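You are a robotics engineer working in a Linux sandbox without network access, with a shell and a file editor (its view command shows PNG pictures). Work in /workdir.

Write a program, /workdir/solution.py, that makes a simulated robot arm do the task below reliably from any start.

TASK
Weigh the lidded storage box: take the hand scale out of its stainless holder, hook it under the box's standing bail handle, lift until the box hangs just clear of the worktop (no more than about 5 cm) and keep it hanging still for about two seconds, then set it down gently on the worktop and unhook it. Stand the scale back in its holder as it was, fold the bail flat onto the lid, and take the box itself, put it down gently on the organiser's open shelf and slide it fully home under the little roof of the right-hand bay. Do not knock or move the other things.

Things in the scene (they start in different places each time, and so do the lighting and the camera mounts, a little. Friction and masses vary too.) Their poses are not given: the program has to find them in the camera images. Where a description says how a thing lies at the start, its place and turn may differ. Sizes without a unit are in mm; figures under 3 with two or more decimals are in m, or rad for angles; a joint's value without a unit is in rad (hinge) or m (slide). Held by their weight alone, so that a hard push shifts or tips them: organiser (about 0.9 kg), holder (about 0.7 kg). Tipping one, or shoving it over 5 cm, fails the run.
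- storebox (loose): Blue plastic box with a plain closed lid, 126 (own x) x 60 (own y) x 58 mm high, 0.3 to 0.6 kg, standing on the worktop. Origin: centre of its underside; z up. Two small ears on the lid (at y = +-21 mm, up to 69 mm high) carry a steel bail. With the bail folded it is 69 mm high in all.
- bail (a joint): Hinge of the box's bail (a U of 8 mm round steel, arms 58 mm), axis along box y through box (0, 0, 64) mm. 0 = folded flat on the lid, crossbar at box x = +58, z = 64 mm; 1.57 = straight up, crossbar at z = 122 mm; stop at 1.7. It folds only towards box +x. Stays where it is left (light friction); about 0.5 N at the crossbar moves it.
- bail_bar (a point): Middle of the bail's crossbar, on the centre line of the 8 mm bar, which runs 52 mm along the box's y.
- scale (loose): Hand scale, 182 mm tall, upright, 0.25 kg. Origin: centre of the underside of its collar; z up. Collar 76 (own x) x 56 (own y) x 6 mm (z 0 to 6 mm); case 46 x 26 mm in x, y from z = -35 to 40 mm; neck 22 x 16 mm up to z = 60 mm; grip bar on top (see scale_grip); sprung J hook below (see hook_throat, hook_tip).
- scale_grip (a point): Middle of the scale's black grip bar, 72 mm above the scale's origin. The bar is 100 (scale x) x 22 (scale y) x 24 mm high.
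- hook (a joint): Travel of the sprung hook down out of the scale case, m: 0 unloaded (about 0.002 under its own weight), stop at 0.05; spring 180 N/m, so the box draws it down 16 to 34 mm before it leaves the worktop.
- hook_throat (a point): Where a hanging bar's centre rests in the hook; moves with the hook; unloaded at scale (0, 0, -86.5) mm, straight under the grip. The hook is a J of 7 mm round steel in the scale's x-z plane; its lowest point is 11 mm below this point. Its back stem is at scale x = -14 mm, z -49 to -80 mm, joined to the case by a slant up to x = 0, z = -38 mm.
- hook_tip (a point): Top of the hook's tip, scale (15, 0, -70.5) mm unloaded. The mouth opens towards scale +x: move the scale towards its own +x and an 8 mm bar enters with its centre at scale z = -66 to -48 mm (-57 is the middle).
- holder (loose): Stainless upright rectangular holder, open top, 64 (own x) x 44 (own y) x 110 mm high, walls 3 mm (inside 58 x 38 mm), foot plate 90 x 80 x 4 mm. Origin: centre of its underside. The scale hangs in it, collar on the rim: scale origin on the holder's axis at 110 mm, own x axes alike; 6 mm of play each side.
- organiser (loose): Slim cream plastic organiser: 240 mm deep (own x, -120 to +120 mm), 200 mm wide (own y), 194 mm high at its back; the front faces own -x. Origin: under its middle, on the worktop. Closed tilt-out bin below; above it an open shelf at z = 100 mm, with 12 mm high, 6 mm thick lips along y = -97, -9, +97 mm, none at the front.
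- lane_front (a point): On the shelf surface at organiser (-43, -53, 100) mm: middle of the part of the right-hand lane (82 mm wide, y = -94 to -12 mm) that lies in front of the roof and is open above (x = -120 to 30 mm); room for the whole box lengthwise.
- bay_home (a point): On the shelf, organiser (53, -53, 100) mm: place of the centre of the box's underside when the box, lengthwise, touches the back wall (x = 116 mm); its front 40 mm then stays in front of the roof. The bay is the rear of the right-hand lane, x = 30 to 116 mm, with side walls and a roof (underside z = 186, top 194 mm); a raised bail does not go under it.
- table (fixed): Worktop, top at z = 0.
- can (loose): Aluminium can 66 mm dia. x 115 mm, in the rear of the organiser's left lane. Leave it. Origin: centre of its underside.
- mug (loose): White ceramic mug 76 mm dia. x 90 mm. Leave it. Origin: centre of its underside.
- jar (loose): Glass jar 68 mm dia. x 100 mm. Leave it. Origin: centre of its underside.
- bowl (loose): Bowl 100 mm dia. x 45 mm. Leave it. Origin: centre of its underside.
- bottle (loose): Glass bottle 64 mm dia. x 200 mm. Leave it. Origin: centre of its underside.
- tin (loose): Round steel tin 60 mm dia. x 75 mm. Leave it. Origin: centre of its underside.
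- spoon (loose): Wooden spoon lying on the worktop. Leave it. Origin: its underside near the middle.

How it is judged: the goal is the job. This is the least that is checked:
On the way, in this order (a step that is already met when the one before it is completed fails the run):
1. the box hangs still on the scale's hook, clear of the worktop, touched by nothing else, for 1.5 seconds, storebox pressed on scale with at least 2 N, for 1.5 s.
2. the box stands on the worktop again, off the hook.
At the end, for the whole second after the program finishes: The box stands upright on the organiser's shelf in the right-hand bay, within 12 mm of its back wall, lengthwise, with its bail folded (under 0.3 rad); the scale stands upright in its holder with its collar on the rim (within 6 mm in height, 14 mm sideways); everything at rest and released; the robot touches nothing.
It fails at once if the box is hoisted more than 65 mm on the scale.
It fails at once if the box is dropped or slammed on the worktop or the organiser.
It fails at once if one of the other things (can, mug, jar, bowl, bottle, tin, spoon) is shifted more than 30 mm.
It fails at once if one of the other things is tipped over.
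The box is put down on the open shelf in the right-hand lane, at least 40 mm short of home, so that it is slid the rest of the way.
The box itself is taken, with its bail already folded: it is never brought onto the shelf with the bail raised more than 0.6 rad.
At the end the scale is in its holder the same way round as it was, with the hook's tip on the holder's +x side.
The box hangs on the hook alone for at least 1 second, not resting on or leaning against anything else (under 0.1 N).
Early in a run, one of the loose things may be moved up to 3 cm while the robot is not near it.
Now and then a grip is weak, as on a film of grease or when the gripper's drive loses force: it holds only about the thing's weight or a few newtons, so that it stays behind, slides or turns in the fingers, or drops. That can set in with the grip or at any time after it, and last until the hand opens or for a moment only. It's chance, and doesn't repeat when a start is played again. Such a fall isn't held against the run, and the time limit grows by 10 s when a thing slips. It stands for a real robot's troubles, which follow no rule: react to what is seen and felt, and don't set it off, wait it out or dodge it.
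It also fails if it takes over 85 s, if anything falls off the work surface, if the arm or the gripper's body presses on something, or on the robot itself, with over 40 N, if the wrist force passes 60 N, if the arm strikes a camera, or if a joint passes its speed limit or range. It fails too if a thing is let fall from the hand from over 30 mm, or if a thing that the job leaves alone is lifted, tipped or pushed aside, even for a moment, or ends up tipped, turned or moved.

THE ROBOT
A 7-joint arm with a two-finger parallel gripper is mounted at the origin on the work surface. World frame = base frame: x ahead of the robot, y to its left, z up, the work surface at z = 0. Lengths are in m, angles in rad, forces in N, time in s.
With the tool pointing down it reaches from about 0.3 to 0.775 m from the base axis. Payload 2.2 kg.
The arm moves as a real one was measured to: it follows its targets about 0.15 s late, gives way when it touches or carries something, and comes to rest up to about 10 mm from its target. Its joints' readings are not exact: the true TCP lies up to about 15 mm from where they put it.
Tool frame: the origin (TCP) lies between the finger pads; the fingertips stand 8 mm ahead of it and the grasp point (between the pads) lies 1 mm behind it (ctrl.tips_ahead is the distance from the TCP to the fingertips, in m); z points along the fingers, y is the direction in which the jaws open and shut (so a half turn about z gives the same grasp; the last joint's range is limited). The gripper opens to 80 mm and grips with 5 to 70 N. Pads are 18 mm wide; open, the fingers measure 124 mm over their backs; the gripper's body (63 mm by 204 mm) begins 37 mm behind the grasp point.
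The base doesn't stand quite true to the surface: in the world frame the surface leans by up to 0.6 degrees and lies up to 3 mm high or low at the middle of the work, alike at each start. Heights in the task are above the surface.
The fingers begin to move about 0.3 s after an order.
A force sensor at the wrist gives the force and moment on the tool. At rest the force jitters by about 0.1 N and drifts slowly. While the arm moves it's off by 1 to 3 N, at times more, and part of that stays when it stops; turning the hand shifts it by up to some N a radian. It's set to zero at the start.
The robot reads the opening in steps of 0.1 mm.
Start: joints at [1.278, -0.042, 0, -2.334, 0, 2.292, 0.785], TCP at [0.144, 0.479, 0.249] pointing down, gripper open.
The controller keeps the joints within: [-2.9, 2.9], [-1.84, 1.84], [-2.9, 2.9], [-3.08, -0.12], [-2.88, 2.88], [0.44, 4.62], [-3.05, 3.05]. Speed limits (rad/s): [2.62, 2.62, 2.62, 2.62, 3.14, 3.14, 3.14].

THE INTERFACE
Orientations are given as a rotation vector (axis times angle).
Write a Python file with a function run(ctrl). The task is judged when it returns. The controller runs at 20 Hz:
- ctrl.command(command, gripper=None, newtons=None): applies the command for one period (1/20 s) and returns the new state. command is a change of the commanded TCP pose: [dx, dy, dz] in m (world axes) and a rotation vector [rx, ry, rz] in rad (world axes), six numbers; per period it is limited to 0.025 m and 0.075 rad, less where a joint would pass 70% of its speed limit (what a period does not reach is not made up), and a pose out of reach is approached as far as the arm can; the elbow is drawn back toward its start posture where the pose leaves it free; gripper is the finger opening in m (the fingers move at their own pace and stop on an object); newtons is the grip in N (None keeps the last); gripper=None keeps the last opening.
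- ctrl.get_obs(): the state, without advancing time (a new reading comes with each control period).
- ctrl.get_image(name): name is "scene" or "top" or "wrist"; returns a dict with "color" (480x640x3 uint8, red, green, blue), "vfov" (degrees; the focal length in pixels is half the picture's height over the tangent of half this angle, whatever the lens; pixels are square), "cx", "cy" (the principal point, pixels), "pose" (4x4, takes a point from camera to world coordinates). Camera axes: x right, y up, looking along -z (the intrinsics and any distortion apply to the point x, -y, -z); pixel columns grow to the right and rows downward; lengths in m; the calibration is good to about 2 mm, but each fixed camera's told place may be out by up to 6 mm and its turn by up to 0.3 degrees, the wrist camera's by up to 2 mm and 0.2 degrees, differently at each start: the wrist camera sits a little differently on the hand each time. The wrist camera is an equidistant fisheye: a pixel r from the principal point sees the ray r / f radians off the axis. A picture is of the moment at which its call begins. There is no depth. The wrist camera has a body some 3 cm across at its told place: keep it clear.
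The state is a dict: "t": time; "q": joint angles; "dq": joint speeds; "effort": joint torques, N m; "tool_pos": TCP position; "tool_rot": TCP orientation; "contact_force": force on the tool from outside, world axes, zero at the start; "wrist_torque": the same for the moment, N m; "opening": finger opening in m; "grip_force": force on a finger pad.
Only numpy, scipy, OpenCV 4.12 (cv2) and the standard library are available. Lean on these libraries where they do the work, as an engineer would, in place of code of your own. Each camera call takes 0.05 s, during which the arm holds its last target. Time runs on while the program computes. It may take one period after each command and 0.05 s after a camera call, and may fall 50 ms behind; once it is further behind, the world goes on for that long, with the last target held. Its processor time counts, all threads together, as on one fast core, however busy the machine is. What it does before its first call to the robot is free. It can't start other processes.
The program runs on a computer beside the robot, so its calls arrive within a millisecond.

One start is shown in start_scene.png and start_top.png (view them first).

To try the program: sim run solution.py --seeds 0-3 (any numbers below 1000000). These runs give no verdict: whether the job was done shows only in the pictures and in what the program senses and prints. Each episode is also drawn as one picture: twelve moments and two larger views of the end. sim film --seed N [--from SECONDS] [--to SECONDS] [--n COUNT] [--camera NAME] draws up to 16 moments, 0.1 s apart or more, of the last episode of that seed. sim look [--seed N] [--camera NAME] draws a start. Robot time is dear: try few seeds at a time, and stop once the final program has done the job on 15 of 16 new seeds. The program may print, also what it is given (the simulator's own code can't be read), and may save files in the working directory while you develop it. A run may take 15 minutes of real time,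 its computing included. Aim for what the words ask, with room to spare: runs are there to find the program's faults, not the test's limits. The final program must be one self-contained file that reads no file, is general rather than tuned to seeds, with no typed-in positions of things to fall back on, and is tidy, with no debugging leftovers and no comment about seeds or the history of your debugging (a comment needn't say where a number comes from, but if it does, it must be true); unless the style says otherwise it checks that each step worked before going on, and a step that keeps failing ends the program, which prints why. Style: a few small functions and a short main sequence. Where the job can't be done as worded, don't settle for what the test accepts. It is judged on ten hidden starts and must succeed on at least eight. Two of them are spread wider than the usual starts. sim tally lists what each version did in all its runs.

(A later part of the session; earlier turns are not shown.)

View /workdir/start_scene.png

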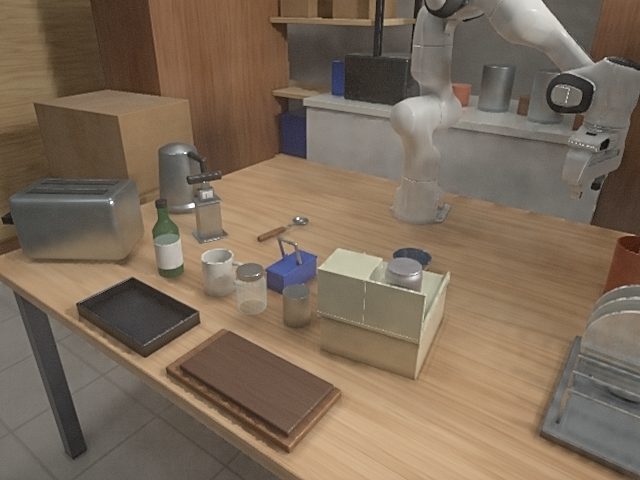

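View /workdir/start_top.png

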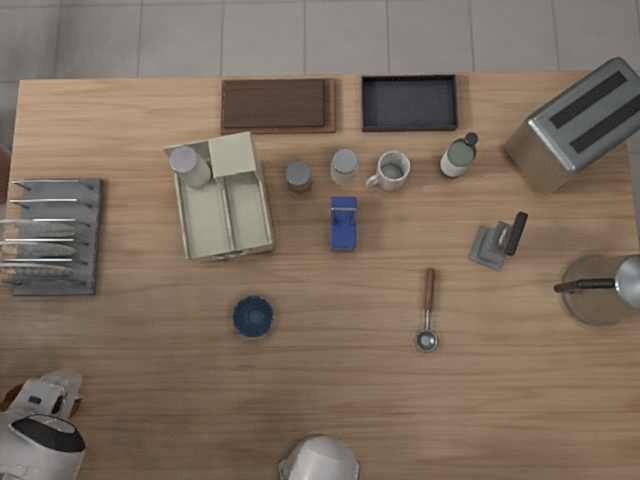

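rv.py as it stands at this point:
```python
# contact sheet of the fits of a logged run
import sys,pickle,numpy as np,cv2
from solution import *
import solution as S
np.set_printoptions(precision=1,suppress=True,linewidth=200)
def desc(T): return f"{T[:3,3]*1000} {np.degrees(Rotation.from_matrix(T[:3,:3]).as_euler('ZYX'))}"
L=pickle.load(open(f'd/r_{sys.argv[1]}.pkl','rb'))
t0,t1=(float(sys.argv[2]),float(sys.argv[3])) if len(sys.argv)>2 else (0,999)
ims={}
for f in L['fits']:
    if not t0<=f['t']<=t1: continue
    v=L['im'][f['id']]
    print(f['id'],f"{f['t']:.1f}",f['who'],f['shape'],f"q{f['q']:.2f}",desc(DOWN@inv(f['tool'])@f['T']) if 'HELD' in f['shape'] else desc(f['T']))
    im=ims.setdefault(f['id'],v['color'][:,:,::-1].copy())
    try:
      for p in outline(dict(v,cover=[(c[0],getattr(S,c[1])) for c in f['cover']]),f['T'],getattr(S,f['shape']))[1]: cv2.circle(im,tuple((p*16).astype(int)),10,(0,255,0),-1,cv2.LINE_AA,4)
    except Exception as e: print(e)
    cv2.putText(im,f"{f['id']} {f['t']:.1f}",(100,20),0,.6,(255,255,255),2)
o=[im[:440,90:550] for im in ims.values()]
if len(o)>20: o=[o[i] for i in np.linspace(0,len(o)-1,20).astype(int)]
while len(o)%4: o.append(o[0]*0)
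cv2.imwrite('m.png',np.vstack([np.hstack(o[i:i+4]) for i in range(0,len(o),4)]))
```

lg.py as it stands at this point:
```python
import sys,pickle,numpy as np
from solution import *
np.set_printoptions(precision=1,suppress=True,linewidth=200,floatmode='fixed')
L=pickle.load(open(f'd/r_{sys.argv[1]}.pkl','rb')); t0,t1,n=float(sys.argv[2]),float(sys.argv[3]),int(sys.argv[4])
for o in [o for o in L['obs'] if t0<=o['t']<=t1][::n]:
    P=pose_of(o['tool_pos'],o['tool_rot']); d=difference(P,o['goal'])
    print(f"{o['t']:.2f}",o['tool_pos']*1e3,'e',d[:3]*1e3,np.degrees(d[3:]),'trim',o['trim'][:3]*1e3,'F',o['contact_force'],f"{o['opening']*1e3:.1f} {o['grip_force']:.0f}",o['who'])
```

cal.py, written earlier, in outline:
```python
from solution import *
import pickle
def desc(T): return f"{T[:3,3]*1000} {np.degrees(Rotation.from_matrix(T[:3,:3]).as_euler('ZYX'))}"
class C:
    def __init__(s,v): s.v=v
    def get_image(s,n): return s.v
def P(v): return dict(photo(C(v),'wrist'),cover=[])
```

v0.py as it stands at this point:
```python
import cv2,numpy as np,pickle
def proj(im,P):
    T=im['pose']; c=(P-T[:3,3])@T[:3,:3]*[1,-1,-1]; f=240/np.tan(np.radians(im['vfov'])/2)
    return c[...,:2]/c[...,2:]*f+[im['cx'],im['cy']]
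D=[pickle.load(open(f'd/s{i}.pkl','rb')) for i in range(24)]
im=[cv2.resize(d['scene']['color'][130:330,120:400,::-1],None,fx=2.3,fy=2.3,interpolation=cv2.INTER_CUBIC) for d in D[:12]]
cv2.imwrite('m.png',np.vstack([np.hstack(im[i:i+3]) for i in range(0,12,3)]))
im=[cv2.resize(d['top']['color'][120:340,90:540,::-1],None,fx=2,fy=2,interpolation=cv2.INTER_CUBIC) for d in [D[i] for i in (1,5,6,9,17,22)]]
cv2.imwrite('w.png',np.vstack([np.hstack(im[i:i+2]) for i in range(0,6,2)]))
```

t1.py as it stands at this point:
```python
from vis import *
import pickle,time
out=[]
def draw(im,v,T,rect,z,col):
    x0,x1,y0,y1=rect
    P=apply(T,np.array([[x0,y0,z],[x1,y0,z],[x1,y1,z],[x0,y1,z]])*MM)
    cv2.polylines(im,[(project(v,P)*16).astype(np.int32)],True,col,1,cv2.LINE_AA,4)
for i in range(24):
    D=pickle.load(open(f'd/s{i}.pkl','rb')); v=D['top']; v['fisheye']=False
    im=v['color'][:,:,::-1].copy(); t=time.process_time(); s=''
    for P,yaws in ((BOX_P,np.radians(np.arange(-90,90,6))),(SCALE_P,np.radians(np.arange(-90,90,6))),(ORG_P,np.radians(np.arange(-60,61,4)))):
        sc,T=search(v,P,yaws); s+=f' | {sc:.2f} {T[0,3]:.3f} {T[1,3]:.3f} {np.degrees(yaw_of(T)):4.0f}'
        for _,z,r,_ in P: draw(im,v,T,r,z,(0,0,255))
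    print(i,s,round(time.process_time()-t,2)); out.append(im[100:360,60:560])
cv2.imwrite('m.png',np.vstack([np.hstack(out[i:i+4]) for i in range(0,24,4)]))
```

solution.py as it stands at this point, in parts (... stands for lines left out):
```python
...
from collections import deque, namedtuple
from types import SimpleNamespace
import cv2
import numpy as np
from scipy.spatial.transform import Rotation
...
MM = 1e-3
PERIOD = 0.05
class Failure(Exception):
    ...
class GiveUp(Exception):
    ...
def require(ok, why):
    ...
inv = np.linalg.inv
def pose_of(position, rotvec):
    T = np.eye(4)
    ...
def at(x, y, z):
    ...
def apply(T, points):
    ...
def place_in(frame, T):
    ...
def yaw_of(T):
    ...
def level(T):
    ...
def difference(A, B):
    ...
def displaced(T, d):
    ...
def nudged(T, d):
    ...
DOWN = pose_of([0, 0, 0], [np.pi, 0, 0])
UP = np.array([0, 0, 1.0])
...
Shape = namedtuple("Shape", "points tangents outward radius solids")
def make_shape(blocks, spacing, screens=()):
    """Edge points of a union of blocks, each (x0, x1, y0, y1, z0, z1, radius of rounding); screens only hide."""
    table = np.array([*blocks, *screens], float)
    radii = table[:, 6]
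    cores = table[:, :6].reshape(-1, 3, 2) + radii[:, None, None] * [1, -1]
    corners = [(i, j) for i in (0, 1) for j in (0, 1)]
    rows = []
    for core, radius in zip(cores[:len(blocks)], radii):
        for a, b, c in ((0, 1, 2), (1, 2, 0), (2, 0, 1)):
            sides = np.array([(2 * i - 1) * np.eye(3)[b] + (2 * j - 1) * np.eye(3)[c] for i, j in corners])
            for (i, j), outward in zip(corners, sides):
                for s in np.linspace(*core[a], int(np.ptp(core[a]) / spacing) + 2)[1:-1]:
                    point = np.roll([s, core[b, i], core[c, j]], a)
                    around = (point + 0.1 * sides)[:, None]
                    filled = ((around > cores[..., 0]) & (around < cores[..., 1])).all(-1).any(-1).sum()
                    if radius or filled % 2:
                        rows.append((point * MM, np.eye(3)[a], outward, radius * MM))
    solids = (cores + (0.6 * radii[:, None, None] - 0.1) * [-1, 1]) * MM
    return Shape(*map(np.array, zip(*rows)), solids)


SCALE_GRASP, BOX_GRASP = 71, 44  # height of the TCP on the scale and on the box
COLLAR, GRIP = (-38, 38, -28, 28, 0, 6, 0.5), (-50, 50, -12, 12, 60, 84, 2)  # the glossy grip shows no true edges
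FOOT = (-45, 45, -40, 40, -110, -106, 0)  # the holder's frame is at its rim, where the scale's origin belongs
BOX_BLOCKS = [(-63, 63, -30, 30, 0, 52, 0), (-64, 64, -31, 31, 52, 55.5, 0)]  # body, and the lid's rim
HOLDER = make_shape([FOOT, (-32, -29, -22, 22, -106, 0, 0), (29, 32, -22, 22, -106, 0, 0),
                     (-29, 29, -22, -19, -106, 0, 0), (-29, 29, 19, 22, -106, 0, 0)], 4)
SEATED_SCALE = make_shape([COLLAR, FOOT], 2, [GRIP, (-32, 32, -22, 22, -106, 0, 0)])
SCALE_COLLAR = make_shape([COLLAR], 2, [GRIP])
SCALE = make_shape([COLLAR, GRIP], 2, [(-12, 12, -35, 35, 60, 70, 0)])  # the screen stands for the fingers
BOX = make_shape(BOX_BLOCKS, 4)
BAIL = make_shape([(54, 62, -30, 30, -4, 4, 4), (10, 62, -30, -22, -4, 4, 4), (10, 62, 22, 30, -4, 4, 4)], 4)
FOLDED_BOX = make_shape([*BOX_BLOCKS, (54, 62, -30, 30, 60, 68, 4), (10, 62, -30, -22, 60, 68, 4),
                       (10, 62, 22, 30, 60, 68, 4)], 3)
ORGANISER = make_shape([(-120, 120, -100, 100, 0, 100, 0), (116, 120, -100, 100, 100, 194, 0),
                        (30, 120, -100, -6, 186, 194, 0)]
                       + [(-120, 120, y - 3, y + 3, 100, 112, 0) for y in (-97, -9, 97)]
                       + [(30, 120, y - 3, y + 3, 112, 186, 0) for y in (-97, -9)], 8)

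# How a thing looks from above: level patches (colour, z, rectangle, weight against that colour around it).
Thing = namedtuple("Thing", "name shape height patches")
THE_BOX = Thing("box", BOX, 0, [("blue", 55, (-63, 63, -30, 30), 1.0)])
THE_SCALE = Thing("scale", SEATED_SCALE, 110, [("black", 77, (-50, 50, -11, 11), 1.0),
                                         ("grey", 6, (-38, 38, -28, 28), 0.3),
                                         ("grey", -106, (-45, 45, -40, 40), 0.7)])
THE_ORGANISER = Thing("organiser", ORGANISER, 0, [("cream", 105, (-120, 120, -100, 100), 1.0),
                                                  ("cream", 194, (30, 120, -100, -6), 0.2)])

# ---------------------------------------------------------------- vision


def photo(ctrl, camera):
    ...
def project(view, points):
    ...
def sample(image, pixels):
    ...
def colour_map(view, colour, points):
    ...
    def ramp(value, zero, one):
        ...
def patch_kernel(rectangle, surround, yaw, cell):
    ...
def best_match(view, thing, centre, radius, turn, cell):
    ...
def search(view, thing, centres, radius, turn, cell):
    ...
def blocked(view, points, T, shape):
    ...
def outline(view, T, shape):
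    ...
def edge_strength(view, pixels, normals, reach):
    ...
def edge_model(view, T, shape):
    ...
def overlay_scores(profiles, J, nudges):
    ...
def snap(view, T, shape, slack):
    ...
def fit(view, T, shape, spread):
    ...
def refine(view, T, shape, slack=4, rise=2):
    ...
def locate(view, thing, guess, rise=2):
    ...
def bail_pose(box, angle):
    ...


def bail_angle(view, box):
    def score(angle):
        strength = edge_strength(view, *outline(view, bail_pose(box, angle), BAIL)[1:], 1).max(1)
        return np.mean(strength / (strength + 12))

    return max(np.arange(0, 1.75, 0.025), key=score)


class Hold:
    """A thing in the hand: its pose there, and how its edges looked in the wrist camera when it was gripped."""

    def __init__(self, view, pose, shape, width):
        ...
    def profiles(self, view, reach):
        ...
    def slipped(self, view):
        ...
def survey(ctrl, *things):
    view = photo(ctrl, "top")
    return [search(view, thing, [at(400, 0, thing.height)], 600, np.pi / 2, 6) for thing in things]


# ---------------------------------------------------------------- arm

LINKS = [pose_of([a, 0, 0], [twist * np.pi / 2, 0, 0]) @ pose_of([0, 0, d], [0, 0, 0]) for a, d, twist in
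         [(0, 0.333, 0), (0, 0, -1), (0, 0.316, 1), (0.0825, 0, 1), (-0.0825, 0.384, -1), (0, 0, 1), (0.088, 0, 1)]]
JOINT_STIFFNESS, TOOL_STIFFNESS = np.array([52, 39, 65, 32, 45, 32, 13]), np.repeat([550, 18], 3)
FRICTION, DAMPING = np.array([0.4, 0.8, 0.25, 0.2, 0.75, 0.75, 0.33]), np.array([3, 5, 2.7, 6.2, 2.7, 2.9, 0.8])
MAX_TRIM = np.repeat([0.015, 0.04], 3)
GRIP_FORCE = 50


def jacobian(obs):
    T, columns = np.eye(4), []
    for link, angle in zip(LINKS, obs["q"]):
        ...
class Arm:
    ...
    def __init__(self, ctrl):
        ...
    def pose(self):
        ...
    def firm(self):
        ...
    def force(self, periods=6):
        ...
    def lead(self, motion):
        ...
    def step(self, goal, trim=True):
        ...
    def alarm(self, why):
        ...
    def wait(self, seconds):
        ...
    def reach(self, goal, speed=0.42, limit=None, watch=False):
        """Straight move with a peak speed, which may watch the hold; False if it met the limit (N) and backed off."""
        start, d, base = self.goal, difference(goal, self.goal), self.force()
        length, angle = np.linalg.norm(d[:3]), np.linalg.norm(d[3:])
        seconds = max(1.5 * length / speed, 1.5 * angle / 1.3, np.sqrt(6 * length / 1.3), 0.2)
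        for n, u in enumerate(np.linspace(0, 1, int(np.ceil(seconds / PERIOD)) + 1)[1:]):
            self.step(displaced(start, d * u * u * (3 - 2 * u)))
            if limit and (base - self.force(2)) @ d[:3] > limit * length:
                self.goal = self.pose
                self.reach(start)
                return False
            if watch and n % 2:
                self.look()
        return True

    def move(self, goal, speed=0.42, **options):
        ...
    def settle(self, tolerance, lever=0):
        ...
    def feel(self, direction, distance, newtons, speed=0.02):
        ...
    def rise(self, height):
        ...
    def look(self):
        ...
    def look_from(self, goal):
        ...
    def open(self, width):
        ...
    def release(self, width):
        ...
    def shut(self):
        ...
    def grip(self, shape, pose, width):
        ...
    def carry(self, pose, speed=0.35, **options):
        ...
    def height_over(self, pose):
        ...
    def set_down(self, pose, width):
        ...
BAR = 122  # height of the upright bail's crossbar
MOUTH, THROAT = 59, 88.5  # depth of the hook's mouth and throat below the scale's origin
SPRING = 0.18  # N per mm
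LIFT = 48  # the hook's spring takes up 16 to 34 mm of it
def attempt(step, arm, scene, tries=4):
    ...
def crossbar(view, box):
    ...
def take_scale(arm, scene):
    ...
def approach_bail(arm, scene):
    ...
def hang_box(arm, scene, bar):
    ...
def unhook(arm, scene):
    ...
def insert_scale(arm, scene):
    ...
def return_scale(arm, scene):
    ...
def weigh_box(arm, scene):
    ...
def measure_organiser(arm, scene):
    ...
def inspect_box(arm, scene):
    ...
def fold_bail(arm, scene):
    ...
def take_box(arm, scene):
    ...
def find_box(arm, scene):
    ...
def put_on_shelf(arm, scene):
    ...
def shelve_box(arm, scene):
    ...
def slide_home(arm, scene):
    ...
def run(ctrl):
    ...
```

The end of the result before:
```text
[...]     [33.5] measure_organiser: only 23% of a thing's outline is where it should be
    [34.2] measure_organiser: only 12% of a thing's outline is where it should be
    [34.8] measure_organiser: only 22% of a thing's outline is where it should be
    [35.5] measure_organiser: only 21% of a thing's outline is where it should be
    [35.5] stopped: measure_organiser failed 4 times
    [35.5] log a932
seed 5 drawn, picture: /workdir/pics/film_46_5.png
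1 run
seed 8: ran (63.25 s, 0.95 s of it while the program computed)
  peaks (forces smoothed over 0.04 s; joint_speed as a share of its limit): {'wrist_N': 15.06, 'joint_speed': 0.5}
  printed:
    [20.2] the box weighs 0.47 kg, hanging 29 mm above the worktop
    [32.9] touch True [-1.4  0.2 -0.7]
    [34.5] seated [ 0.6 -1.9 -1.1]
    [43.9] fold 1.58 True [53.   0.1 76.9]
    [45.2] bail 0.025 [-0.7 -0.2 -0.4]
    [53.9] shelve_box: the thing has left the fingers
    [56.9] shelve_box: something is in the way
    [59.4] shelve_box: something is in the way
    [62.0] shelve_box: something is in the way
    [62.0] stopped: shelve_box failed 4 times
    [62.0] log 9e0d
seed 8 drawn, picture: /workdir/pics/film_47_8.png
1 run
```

```bash
cd /workdir; python3 rv.py a932 30 40; cp m.png m1.png; python3 lg.py a932 30.7 34 3; python3 rv.py 9e0d 50 70; python3 lg.py 9e0d 55 57 2
```

View /workdir/m1.png

View /workdir/m.png

```text
36 30.7 weigh_box/return_scale/refine SCALE_COLLAR q0.58 [ 524.4 -231.9  116.1] [ 3.2 -0.  -0. ]
37 33.5 measure_organiser/locate/refine ORGANISER q0.23 [498.1 445.6   7.9] [-92.3   0.   -0. ]
38 34.2 measure_organiser/locate/refine ORGANISER q0.12 [527.  420.6 -19.2] [-105.5    0.     0. ]
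39 34.8 measure_organiser/locate/refine ORGANISER q0.22 [499.8 447.6   6.9] [-92.5   0.   -0. ]
40 35.5 measure_organiser/locate/refine ORGANISER q0.21 [498.6 448.5   9.6] [-92.8   0.   -0.1]
30.70 [ 520.4 -228.2  287.4] e [2.3 0.7 4.0] [-0.3 -0.8  0.1] trim [ 0.5 -2.8  2.8] F [ 0.5 -0.0 -0.1] 48.0 0 weigh_box/return_scale/look_from/wait
30.90 [ 520.1 -227.9  287.2] e [ 2.5 -6.2  3.4] [-0.3 -0.7  1.0] trim [-0.2 -3.0  1.5] F [ 0.3 -0.6  0.2] 48.0 0 measure_organiser/look_from/move/reach
31.05 [ 519.5 -221.8  284.0] e [  3.6 -20.4  -0.9] [-0.1 -0.3  2.7] trim [-0.5 -3.1  1.0] F [ 0.6 -1.3 -0.0] 48.0 0 measure_organiser/look_from/move/reach
31.20 [ 517.4 -202.6  281.5] e [  4.0 -32.7  -5.1] [0.1 0.2 4.6] trim [-0.6 -3.0  1.0] F [ 0.7 -2.9 -1.1] 37.2 0 measure_organiser/look_from/move/reach
31.35 [ 514.5 -169.3  284.4] e [  4.5 -40.4  -4.4] [0.1 0.4 6.5] trim [-0.6 -3.0  1.1] F [ 3.0 -1.6  0.9] 22.4 0 measure_organiser/look_from/move/reach
31.50 [ 509.8 -126.6  288.4] e [  3.8 -46.5  -3.0] [-0.1  0.5  8.1] trim [-0.6 -3.0  1.1] F [ 1.5 -0.4 -0.4] 7.3 0 measure_organiser/look_from/move/reach
31.65 [504.2 -79.0 291.5] e [  2.7 -53.7  -2.7] [-0.5  0.6  9.3] trim [-0.6 -3.0  1.1] F [ 1.3 -3.5 -2.0] 0.4 0 measure_organiser/look_from/move/reach
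31.80 [500.1 -24.7 294.8] e [  3.3 -58.3  -2.6] [-0.8  0.4 10.3] trim [-0.6 -3.0  1.1] F [ 0.1 -0.5 -1.2] 0.4 0 measure_organiser/look_from/move/reach
31.95 [496.7  34.5 298.6] e [  4.9 -60.5  -2.1] [-0.9 -0.1 10.9] trim [-0.6 -3.0  1.1] F [ 4.3 -0.4 -1.1] 0.4 0 measure_organiser/look_from/move/reach
32.10 [489.9  94.7 300.6] e [  3.2 -62.2  -3.3] [-0.9 -0.3 11.2] trim [-0.6 -3.0  1.1] F [-0.9 -0.8 -2.2] 0.4 0 measure_organiser/look_from/move/reach
32.25 [482.9 154.7 306.4] e [  1.1 -62.8  -0.7] [-0.9 -0.6 11.0] trim [-0.6 -3.0  1.1] F [ 2.0 -0.1  0.2] 0.4 0 measure_organiser/look_from/move/reach
32.40 [477.7 216.3 309.9] e [  0.7 -58.9  -0.3] [-0.2 -0.4 10.6] trim [-0.6 -3.0  1.1] F [ 1.0 -0.1 -1.6] 0.4 0 measure_organiser/look_from/move/reach
32.55 [473.7 274.8 312.0] e [  1.0 -53.4  -1.0] [ 0.0 -0.0  9.9] trim [-0.5 -3.0  1.0] F [-0.4  0.3  0.5] 0.4 0 measure_organiser/look_from/move/reach
32.70 [470.3 327.6 314.3] e [  1.4 -47.1  -1.2] [0.2 0.2 8.9] trim [-0.5 -3.0  1.0] F [-0.7 -0.5 -0.1] 0.4 0 measure_organiser/look_from/move/reach
32.85 [466.6 374.3 316.4] e [  0.8 -38.4  -1.1] [0.3 0.5 7.6] trim [-0.5 -3.0  1.0] F [ 1.3  0.6 -2.4] 0.4 0 measure_organiser/look_from/move/reach
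33.00 [464.7 409.9 316.8] e [  1.2 -30.8  -2.1] [0.4 0.7 6.1] trim [-0.5 -3.0  1.0] F [-0.2  1.8  0.6] 0.4 0 measure_organiser/look_from/move/reach
33.15 [469.7 422.1 310.3] e [  7.4 -34.7  -9.6] [-0.6  0.9  5.0] trim [-0.5 -2.8  1.1] F [ 1.4 -1.2 -0.7] 0.4 0 measure_organiser/look_from/move/reach
33.30 [467.7 434.8 308.2] e [  5.7 -25.2 -11.8] [-0.9  0.8  3.4] trim [-0.8 -1.9  1.5] F [ 1.4 -0.8 -0.3] 0.4 0 measure_organiser/look_from/wait
33.45 [462.1 444.3 314.0] e [  0.1 -15.7  -6.0] [-1.0 -0.0  2.7] trim [-0.8 -1.9  1.5] F [-1.2 -0.4  0.8] 0.4 0 measure_organiser/look_from/wait
33.73 [464.8 441.5 316.9] e [  2.8 -18.5  -3.1] [-1.2 -0.4  1.9] trim [-0.9  0.1  2.0] F [ 0.8 -1.0  0.1] 0.4 0 measure_organiser/look_from/move/reach
33.88 [463.8 443.7 317.4] e [  1.8 -16.3  -2.6] [-0.4  0.2  1.3] trim [-1.9  6.7  3.0] F [-0.0 -1.6  0.0] 0.4 0 measure_organiser/look_from/move/reach
42 53.9 shelve_box/put_on_shelf/find_box/refine FOLDED_BOX q0.58 [482.5 334.9 106.6] [ 0.3  0.1 -0. ]
43 54.8 shelve_box/fold_bail/inspect_box/locate/refine BOX q0.69 [481.4 337.9 108.2] [ 0.6  0.  -0. ]
43 54.8 shelve_box/fold_bail/inspect_box/refine FOLDED_BOX q0.53 [481.4 338.3 108.1] [0.  0.1 0. ]
44 57.4 shelve_box/fold_bail/inspect_box/locate/refine BOX q0.68 [481.1 338.2 109. ] [-0.1  0.  -0. ]
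44 57.4 shelve_box/fold_bail/inspect_box/refine FOLDED_BOX q0.54 [480.9 338.  109.2] [0.4 0.  0. ]
45 59.9 shelve_box/fold_bail/inspect_box/locate/refine BOX q0.71 [480.9 338.3 108.5] [-0.4  0.  -0. ]
45 59.9 shelve_box/fold_bail/inspect_box/refine FOLDED_BOX q0.56 [480.9 338.4 108.5] [-0.5  0.1 -0. ]
55.04 [435.5 334.4 265.0] e [-3.3 -0.4  1.8] [-0.2  0.3  0.3] trim [0.5 0.0 2.4] F [0.1 0.6 0.2] 78.0 0 shelve_box/take_box/move/reach
55.14 [436.6 334.2 264.8] e [-4.3 -0.8  7.2] [-0.1  0.2  0.3] trim [0.9 0.1 2.6] F [-0.0  0.4  0.4] 78.0 0 shelve_box/take_box/move/reach
55.24 [438.9 333.7 262.2] e [-5.0 -1.6 12.4] [-0.0  0.0  0.1] trim [1.1 0.2 2.6] F [-0.2  1.0  0.3] 78.0 0 shelve_box/take_box/move/reach
55.34 [442.1 333.3 255.9] e [-5.4 -2.3 15.5] [ 0.1 -0.0 -0.2] trim [1.2 0.3 2.4] F [-0.9  0.4  2.4] 78.0 0 shelve_box/take_box/move/reach
55.44 [445.5 333.4 246.3] e [-6.2 -2.5 16.7] [ 0.2  0.0 -0.4] trim [1.2 0.4 2.3] F [-0.6  1.0  0.7] 78.0 0 shelve_box/take_box/move/reach
55.54 [448.9 333.7 235.0] e [-7.1 -2.5 16.8] [ 0.3  0.1 -0.4] trim [1.2 0.6 2.2] F [ 0.5  1.1 -0.5] 78.0 0 shelve_box/take_box/move/reach
55.64 [452.7 334.1 223.2] e [-7.8 -2.5 16.8] [ 0.4  0.1 -0.5] trim [1.3 0.7 2.2] F [ 0.3 -0.3  1.1] 78.0 0 shelve_box/take_box/move/reach
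55.74 [457.0 334.6 211.6] e [-8.1 -2.3 17.0] [ 0.5  0.2 -0.5] trim [1.3 0.7 2.3] F [0.3 0.3 0.3] 78.0 0 shelve_box/take_box/move/reach
55.84 [461.4 335.2 200.1] e [-7.9 -2.1 16.6] [ 0.5  0.2 -0.5] trim [1.4 0.8 2.3] F [-0.3  1.3  1.0] 78.0 0 shelve_box/take_box/move/reach
55.94 [465.8 335.7 188.8] e [-7.5 -1.8 15.4] [ 0.6  0.3 -0.5] trim [1.4 0.9 2.3] F [-0.7  0.3  0.6] 78.0 0 shelve_box/take_box/move/reach
56.04 [469.8 336.2 178.1] e [-6.7 -1.7 13.4] [ 0.6  0.4 -0.5] trim [1.5 1.0 2.3] F [-0.3 -0.4  3.7] 78.0 2 shelve_box/take_box/move/reach
56.14 [472.6 338.7 173.2] e [-6.5  0.6 15.2] [ 0.7  0.3 -0.2] trim [1.6 1.0 2.3] F [-0.3  1.8  2.7] 78.0 1 shelve_box/take_box/move/reach
56.24 [473.8 341.3 170.9] e [ 0.6  1.4 -1.6] [ 0.0 -0.0  0.2] trim [1.9 0.9 1.8] F [-6.4 -0.0 13.5] 78.0 10 shelve_box/take_box/move/reach/reach
56.34 [474.1 341.9 171.9] e [  4.6   2.6 -10.4] [ 0.2 -0.1  0.2] trim [2.4 0.5 0.6] F [ 0.5 -0.0  0.8] 78.0 0 shelve_box/take_box/move/reach/reach
56.44 [474.2 341.8 176.4] e [ 11.1   3.4 -22.5] [ 0.3 -0.2  0.2] trim [2.4 0.4 0.3] F [ 0.2 -0.1  0.8] 78.0 0 shelve_box/take_box/move/reach/reach
56.54 [471.0 342.1 187.5] e [ 15.4   4.8 -31.3] [ 0.3 -0.1  0.2] trim [2.3 0.3 0.3] F [-0.4  1.1  0.4] 78.0 0 shelve_box/take_box/move/reach/reach
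56.64 [464.7 342.2 206.2] e [ 16.7   6.0 -32.6] [ 0.3 -0.1  0.2] trim [2.2 0.2 0.4] F [1.2 0.5 1.0] 78.0 0 shelve_box/take_box/move/reach/reach
56.74 [456.8 341.4 229.0] e [ 15.0   6.1 -26.4] [ 0.2 -0.2  0.3] trim [2.1 0.2 0.4] F [0.3 0.4 0.4] 78.0 0 shelve_box/take_box/move/reach/reach
56.84 [448.9 339.8 250.0] e [ 10.9   5.0 -15.2] [ 0.2 -0.3  0.3] trim [2.0 0.1 0.4] F [ 1.0 -0.9 -0.2] 78.0 0 shelve_box/take_box/move/reach/reach
56.94 [442.9 338.2 264.4] e [ 5.6  2.9 -2.5] [ 0.1 -0.5  0.3] trim [ 1.8 -0.1  0.2] F [ 0.2 -0.1  0.2] 78.0 0 shelve_box/fold_bail/inspect_box/look_from/move/reach
```

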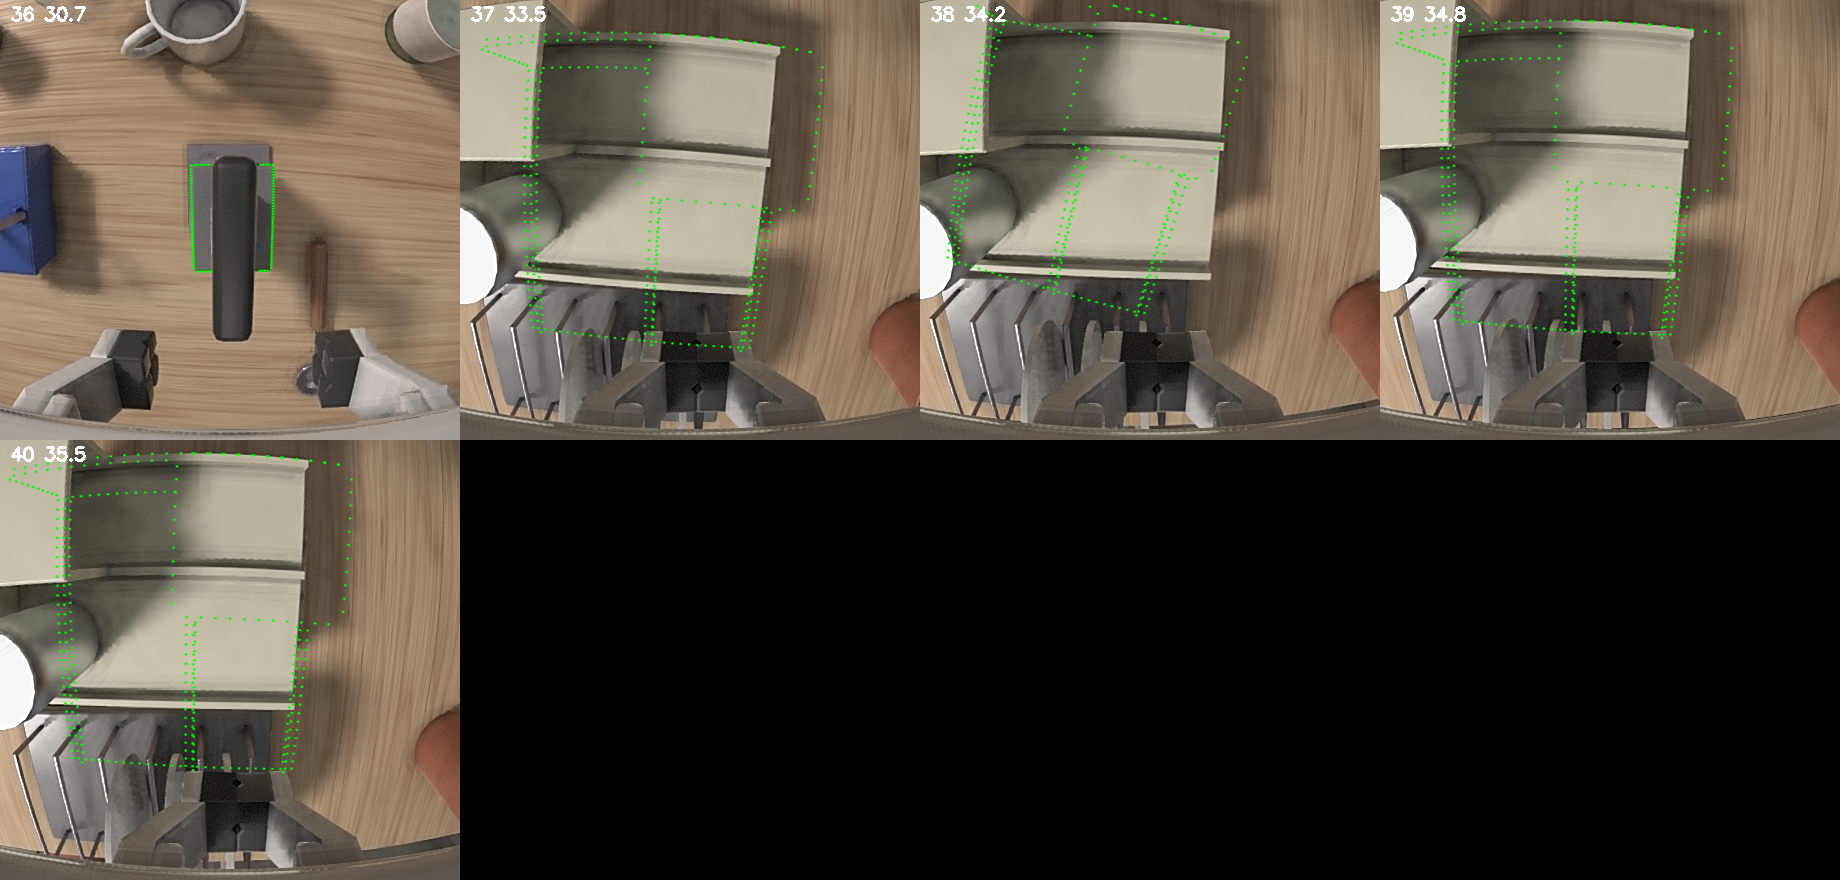

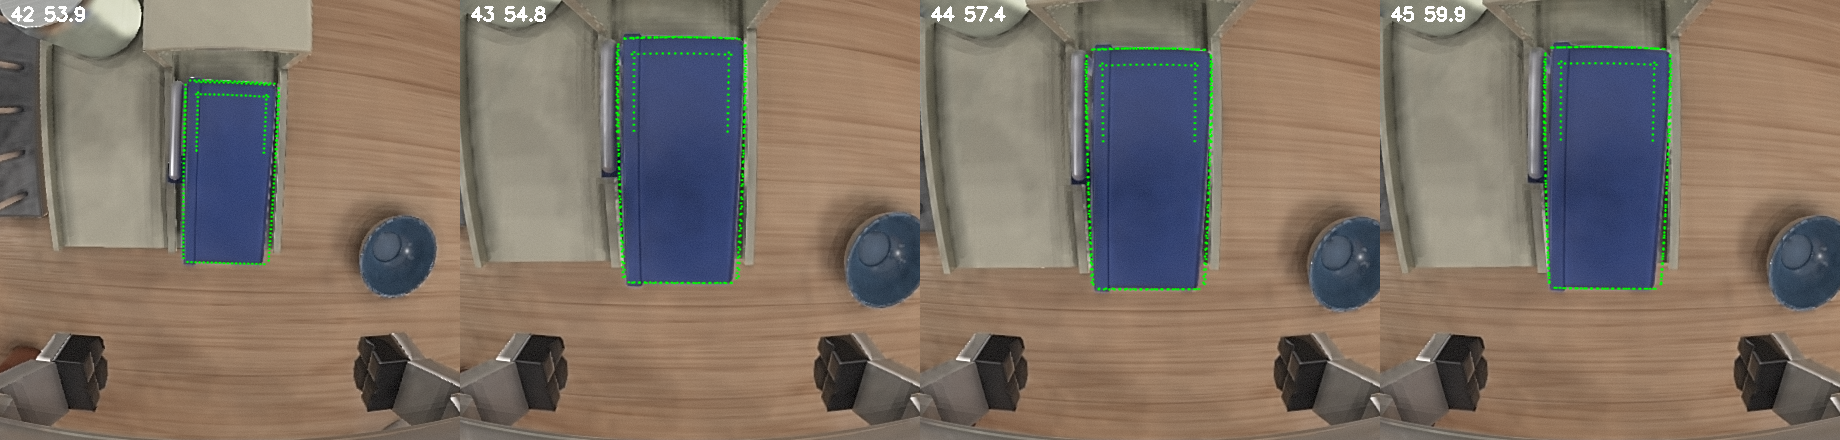

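```bash
cd /workdir; python3 - <<'E'
s=open('solution.py').read()
def rep(a,b,n=1):
    global s
    assert s.count(a)>=1,a
    s=s.replace(a,b)
rep("MAX_TRIM = np.repeat([0.015, 0.04], 3)","MAX_TRIM = np.repeat([0.025, 0.05], 3)")
rep('''        seconds = max(1.5''','''        speed = min(speed, 1.2 * np.linalg.norm(start[:2, 3] + d[:2] / 2))  # near the base, joint 1 sets the pace
        seconds = max(1.5''')
rep('''    return max(np.arange(0, 1.75, 0.025), key=score)
''','''    angle = max(np.arange(0, 1.75, 0.025), key=score)
    bar = apply(bail_pose(box, angle), np.array([[(58, y, 0) for y in range(-20, 21, 4)]]) * MM)
    view["dbg"] = colour_map(view, "blue", bar).mean()
    require(colour_map(view, "blue", bar).mean() < 0.6, "there is no bail on top of the box")
    return angle
''')
rep('"name shape height patches")','"name shape height turn patches")')
rep('BOX, 0, [','BOX, 0, np.pi / 2, ['); rep('SEATED_SCALE, 110, [','SEATED_SCALE, 110, np.pi / 2, ['); rep('ORGANISER, 0, [','ORGANISER, 0, 0.75, [')
rep("600, np.pi / 2, 6)","600, thing.turn, 6)")
open('solution.py','w').write(s)
E
cat > t5.py <<'E'
from cal import *
import glob
out=[]
def draw(im,v,T,rect,z,col):
    x0,x1,y0,y1=rect
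    Pp=apply(T,np.array([[x0,y0,z],[x1,y0,z],[x1,y1,z],[x0,y1,z]])*MM)
    cv2.polylines(im,[(project(v,Pp)*16).astype(np.int32)],True,col,1,cv2.LINE_AA,4)
cm=[]
for i in range(24):
    v=photo(C(pickle.load(open(f'd/s{i}.pkl','rb'))['top']),'top'); im=v['color'][:,:,::-1].copy(); s=''
    for th in (THE_BOX,THE_SCALE,THE_ORGANISER):
        sc,T=best_match(v,th,at(400,0,th.height),600,th.turn,6); s+=f' | {sc:.2f} {T[0,3]:.3f} {T[1,3]:.3f} {np.degrees(yaw_of(T)):4.0f}'
        # runner-up elsewhere
        if th is THE_SCALE:
            alt=[best_match(v,th,at(x,y,110),120,th.turn,8) for x,y in((750,-150),(750,100),(400,-600),(450,600),(650,-480))]
            s+=' alt %.2f'%max([a[0] for a in alt if np.linalg.norm(a[1][:2,3]-T[:2,3])>.06])
        for _,z,r,_ in th.patches: draw(im,v,T,r,z,(0,0,255))
    print(i,s); out.append(im[100:360,60:560])
cv2.imwrite('m.png',np.vstack([np.hstack(out[i:i+4]) for i in range(0,24,4)]))
for f in glob.glob('d/r_*.pkl'):
    L=pickle.load(open(f,'rb')); r=[]
    for x in L['fits']:
        if x['shape'] in('BOX','FOLDED_BOX') and any(k in x['who'] for k in('approach','unhook','fold')):
            w=P(L['im'][x['id']]); w['cover']=[(c[0],SCALE) for c in x['cover']]
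            try: a=bail_angle(w,level(x['T']))
            except Failure: a=-1
            r.append('%.2f:%.1f'%(a,w['dbg']))
    print(f,*r)
E
python3 t5.py
```

View /workdir/m.png

```text
0  | 0.90 0.570 -0.082  -28 | 0.72 0.438 -0.304   28 alt 0.51 | 0.82 0.588 0.356   -7
1  | 0.85 0.450 -0.130  -14 | 0.83 0.462 -0.370   28 alt 0.47 | 0.82 0.474 0.302    0
2  | 0.88 0.426 -0.046    0 | 0.80 0.558 -0.304  -14 alt 0.55 | 0.84 0.432 0.410   14
3  | 0.93 0.576 0.050  -14 | 0.77 0.504 -0.448   14 alt 0.48 | 0.81 0.468 0.326   -7
4  | 0.89 0.432 0.050   14 | 0.78 0.426 -0.340   21 alt 0.49 | 0.83 0.552 0.278   -7
5  | 0.89 0.510 -0.106  -28 | 0.71 0.540 -0.448   21 alt 0.57 | 0.79 0.582 0.386   -7
6  | 0.84 0.540 -0.172   21 | 0.72 0.600 -0.334  -35 alt 0.50 | 0.85 0.630 0.206    0
7  | 0.92 0.528 -0.016    0 | 0.80 0.522 -0.214    0 alt 0.62 | 0.78 0.510 0.416    0
8  | 0.84 0.462 -0.172  -28 | 0.77 0.522 -0.442   -7 alt 0.51 | 0.80 0.516 0.398    7
9  | 0.86 0.468 0.104  -14 | 0.77 0.468 -0.226  -14 alt 0.48 | 0.79 0.486 0.350   -7
10  | 0.84 0.516 -0.112  -21 | 0.76 0.480 -0.394  -21 alt 0.52 | 0.83 0.528 0.380    7
11  | 0.89 0.432 0.044   14 | 0.76 0.462 -0.496    7 alt 0.47 | 0.82 0.474 0.278   -7
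12  | 0.86 0.480 0.110   28 | 0.83 0.468 -0.298    7 alt 0.53 | 0.80 0.534 0.356   -7
13  | 0.87 0.516 -0.136    0 | 0.77 0.468 -0.448  -28 alt 0.53 | 0.74 0.546 0.350   14
14  | 0.86 0.510 -0.022   21 | 0.74 0.486 -0.442  -21 alt 0.54 | 0.79 0.528 0.416   -7
15  | 0.92 0.558 0.032  -21 | 0.75 0.540 -0.250    0 alt 0.51 | 0.78 0.486 0.410   14
16  | 0.88 0.450 0.050   28 | 0.79 0.552 -0.352    0 alt 0.57 | 0.82 0.480 0.302    0
17  | 0.94 0.462 -0.148    0 | 0.81 0.600 -0.256   21 alt 0.54 | 0.81 0.528 0.392   -7
18  | 0.86 0.510 -0.076    0 | 0.67 0.462 -0.412   -7 alt 0.58 | 0.82 0.516 0.386    0
19  | 0.86 0.534 -0.004    0 | 0.81 0.540 -0.448  -21 alt 0.49 | 0.81 0.552 0.290   -7
20  | 0.91 0.414 -0.130  -28 | 0.71 0.384 -0.412   14 alt 0.51 | 0.79 0.552 0.212    7
21  | 0.83 0.564 -0.142  -21 | 0.76 0.360 -0.328    0 alt 0.46 | 0.80 0.474 0.338   -7
22  | 0.91 0.444 0.038    7 | 0.77 0.456 -0.370   -7 alt 0.55 | 0.81 0.540 0.284    7
23  | 0.92 0.516 -0.094    0 | 0.77 0.444 -0.442    7 alt 0.59 | 0.81 0.474 0.380   -7
d/r_9e0d.pkl 1.33:0.0 1.33:0.0 1.07:0.0 1.58:0.0 0.03:0.0 -1.00:1.0 -1.00:1.0 -1.00:1.0 -1.00:1.0 -1.00:1.0 -1.00:1.0
d/r_4c7f.pkl 1.40:0.0 1.43:0.0 1.43:0.0 1.40:0.0 1.40:0.0 1.60:0.0 1.58:0.0 0.05:0.0
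d/r_1bad.pkl 1.53:0.0 1.55:0.0 1.15:0.0 1.50:0.0 0.03:0.0 0.08:0.0 0.08:0.0
d/r_6024.pkl 1.62:0.0 1.62:0.0 0.95:0.0 1.48:0.0 0.00:0.0
d/r_e356.pkl 1.53:0.0 1.48:0.0 1.60:0.0 1.60:0.0 0.03:0.0
d/r_d976.pkl 1.25:0.0 1.28:0.0 1.58:0.0 1.58:0.0 0.03:0.0
d/r_9272.pkl 1.28:0.0 1.25:0.0 1.55:0.0 1.55:0.0 0.00:0.0
d/r_a932.pkl 1.43:0.0 1.43:0.0 1.55:0.0
d/r_fef5.pkl 1.40:0.0 1.38:0.0 1.58:0.0 1.55:0.0 0.00:0.0
d/r_6745.pkl 1.45:0.0 1.45:0.0 1.50:0.0 1.53:0.0 1.53:0.0 1.58:0.0 1.58:0.0 0.03:0.0
d/r_37b7.pkl 1.35:0.0 1.38:0.0 1.58:0.0 1.58:0.0 0.00:0.0
d/r_7dad.pkl 1.40:0.0 -1.00:1.0 1.60:0.0 1.60:0.0 0.03:0.0 0.00:0.1 0.00:0.2
```

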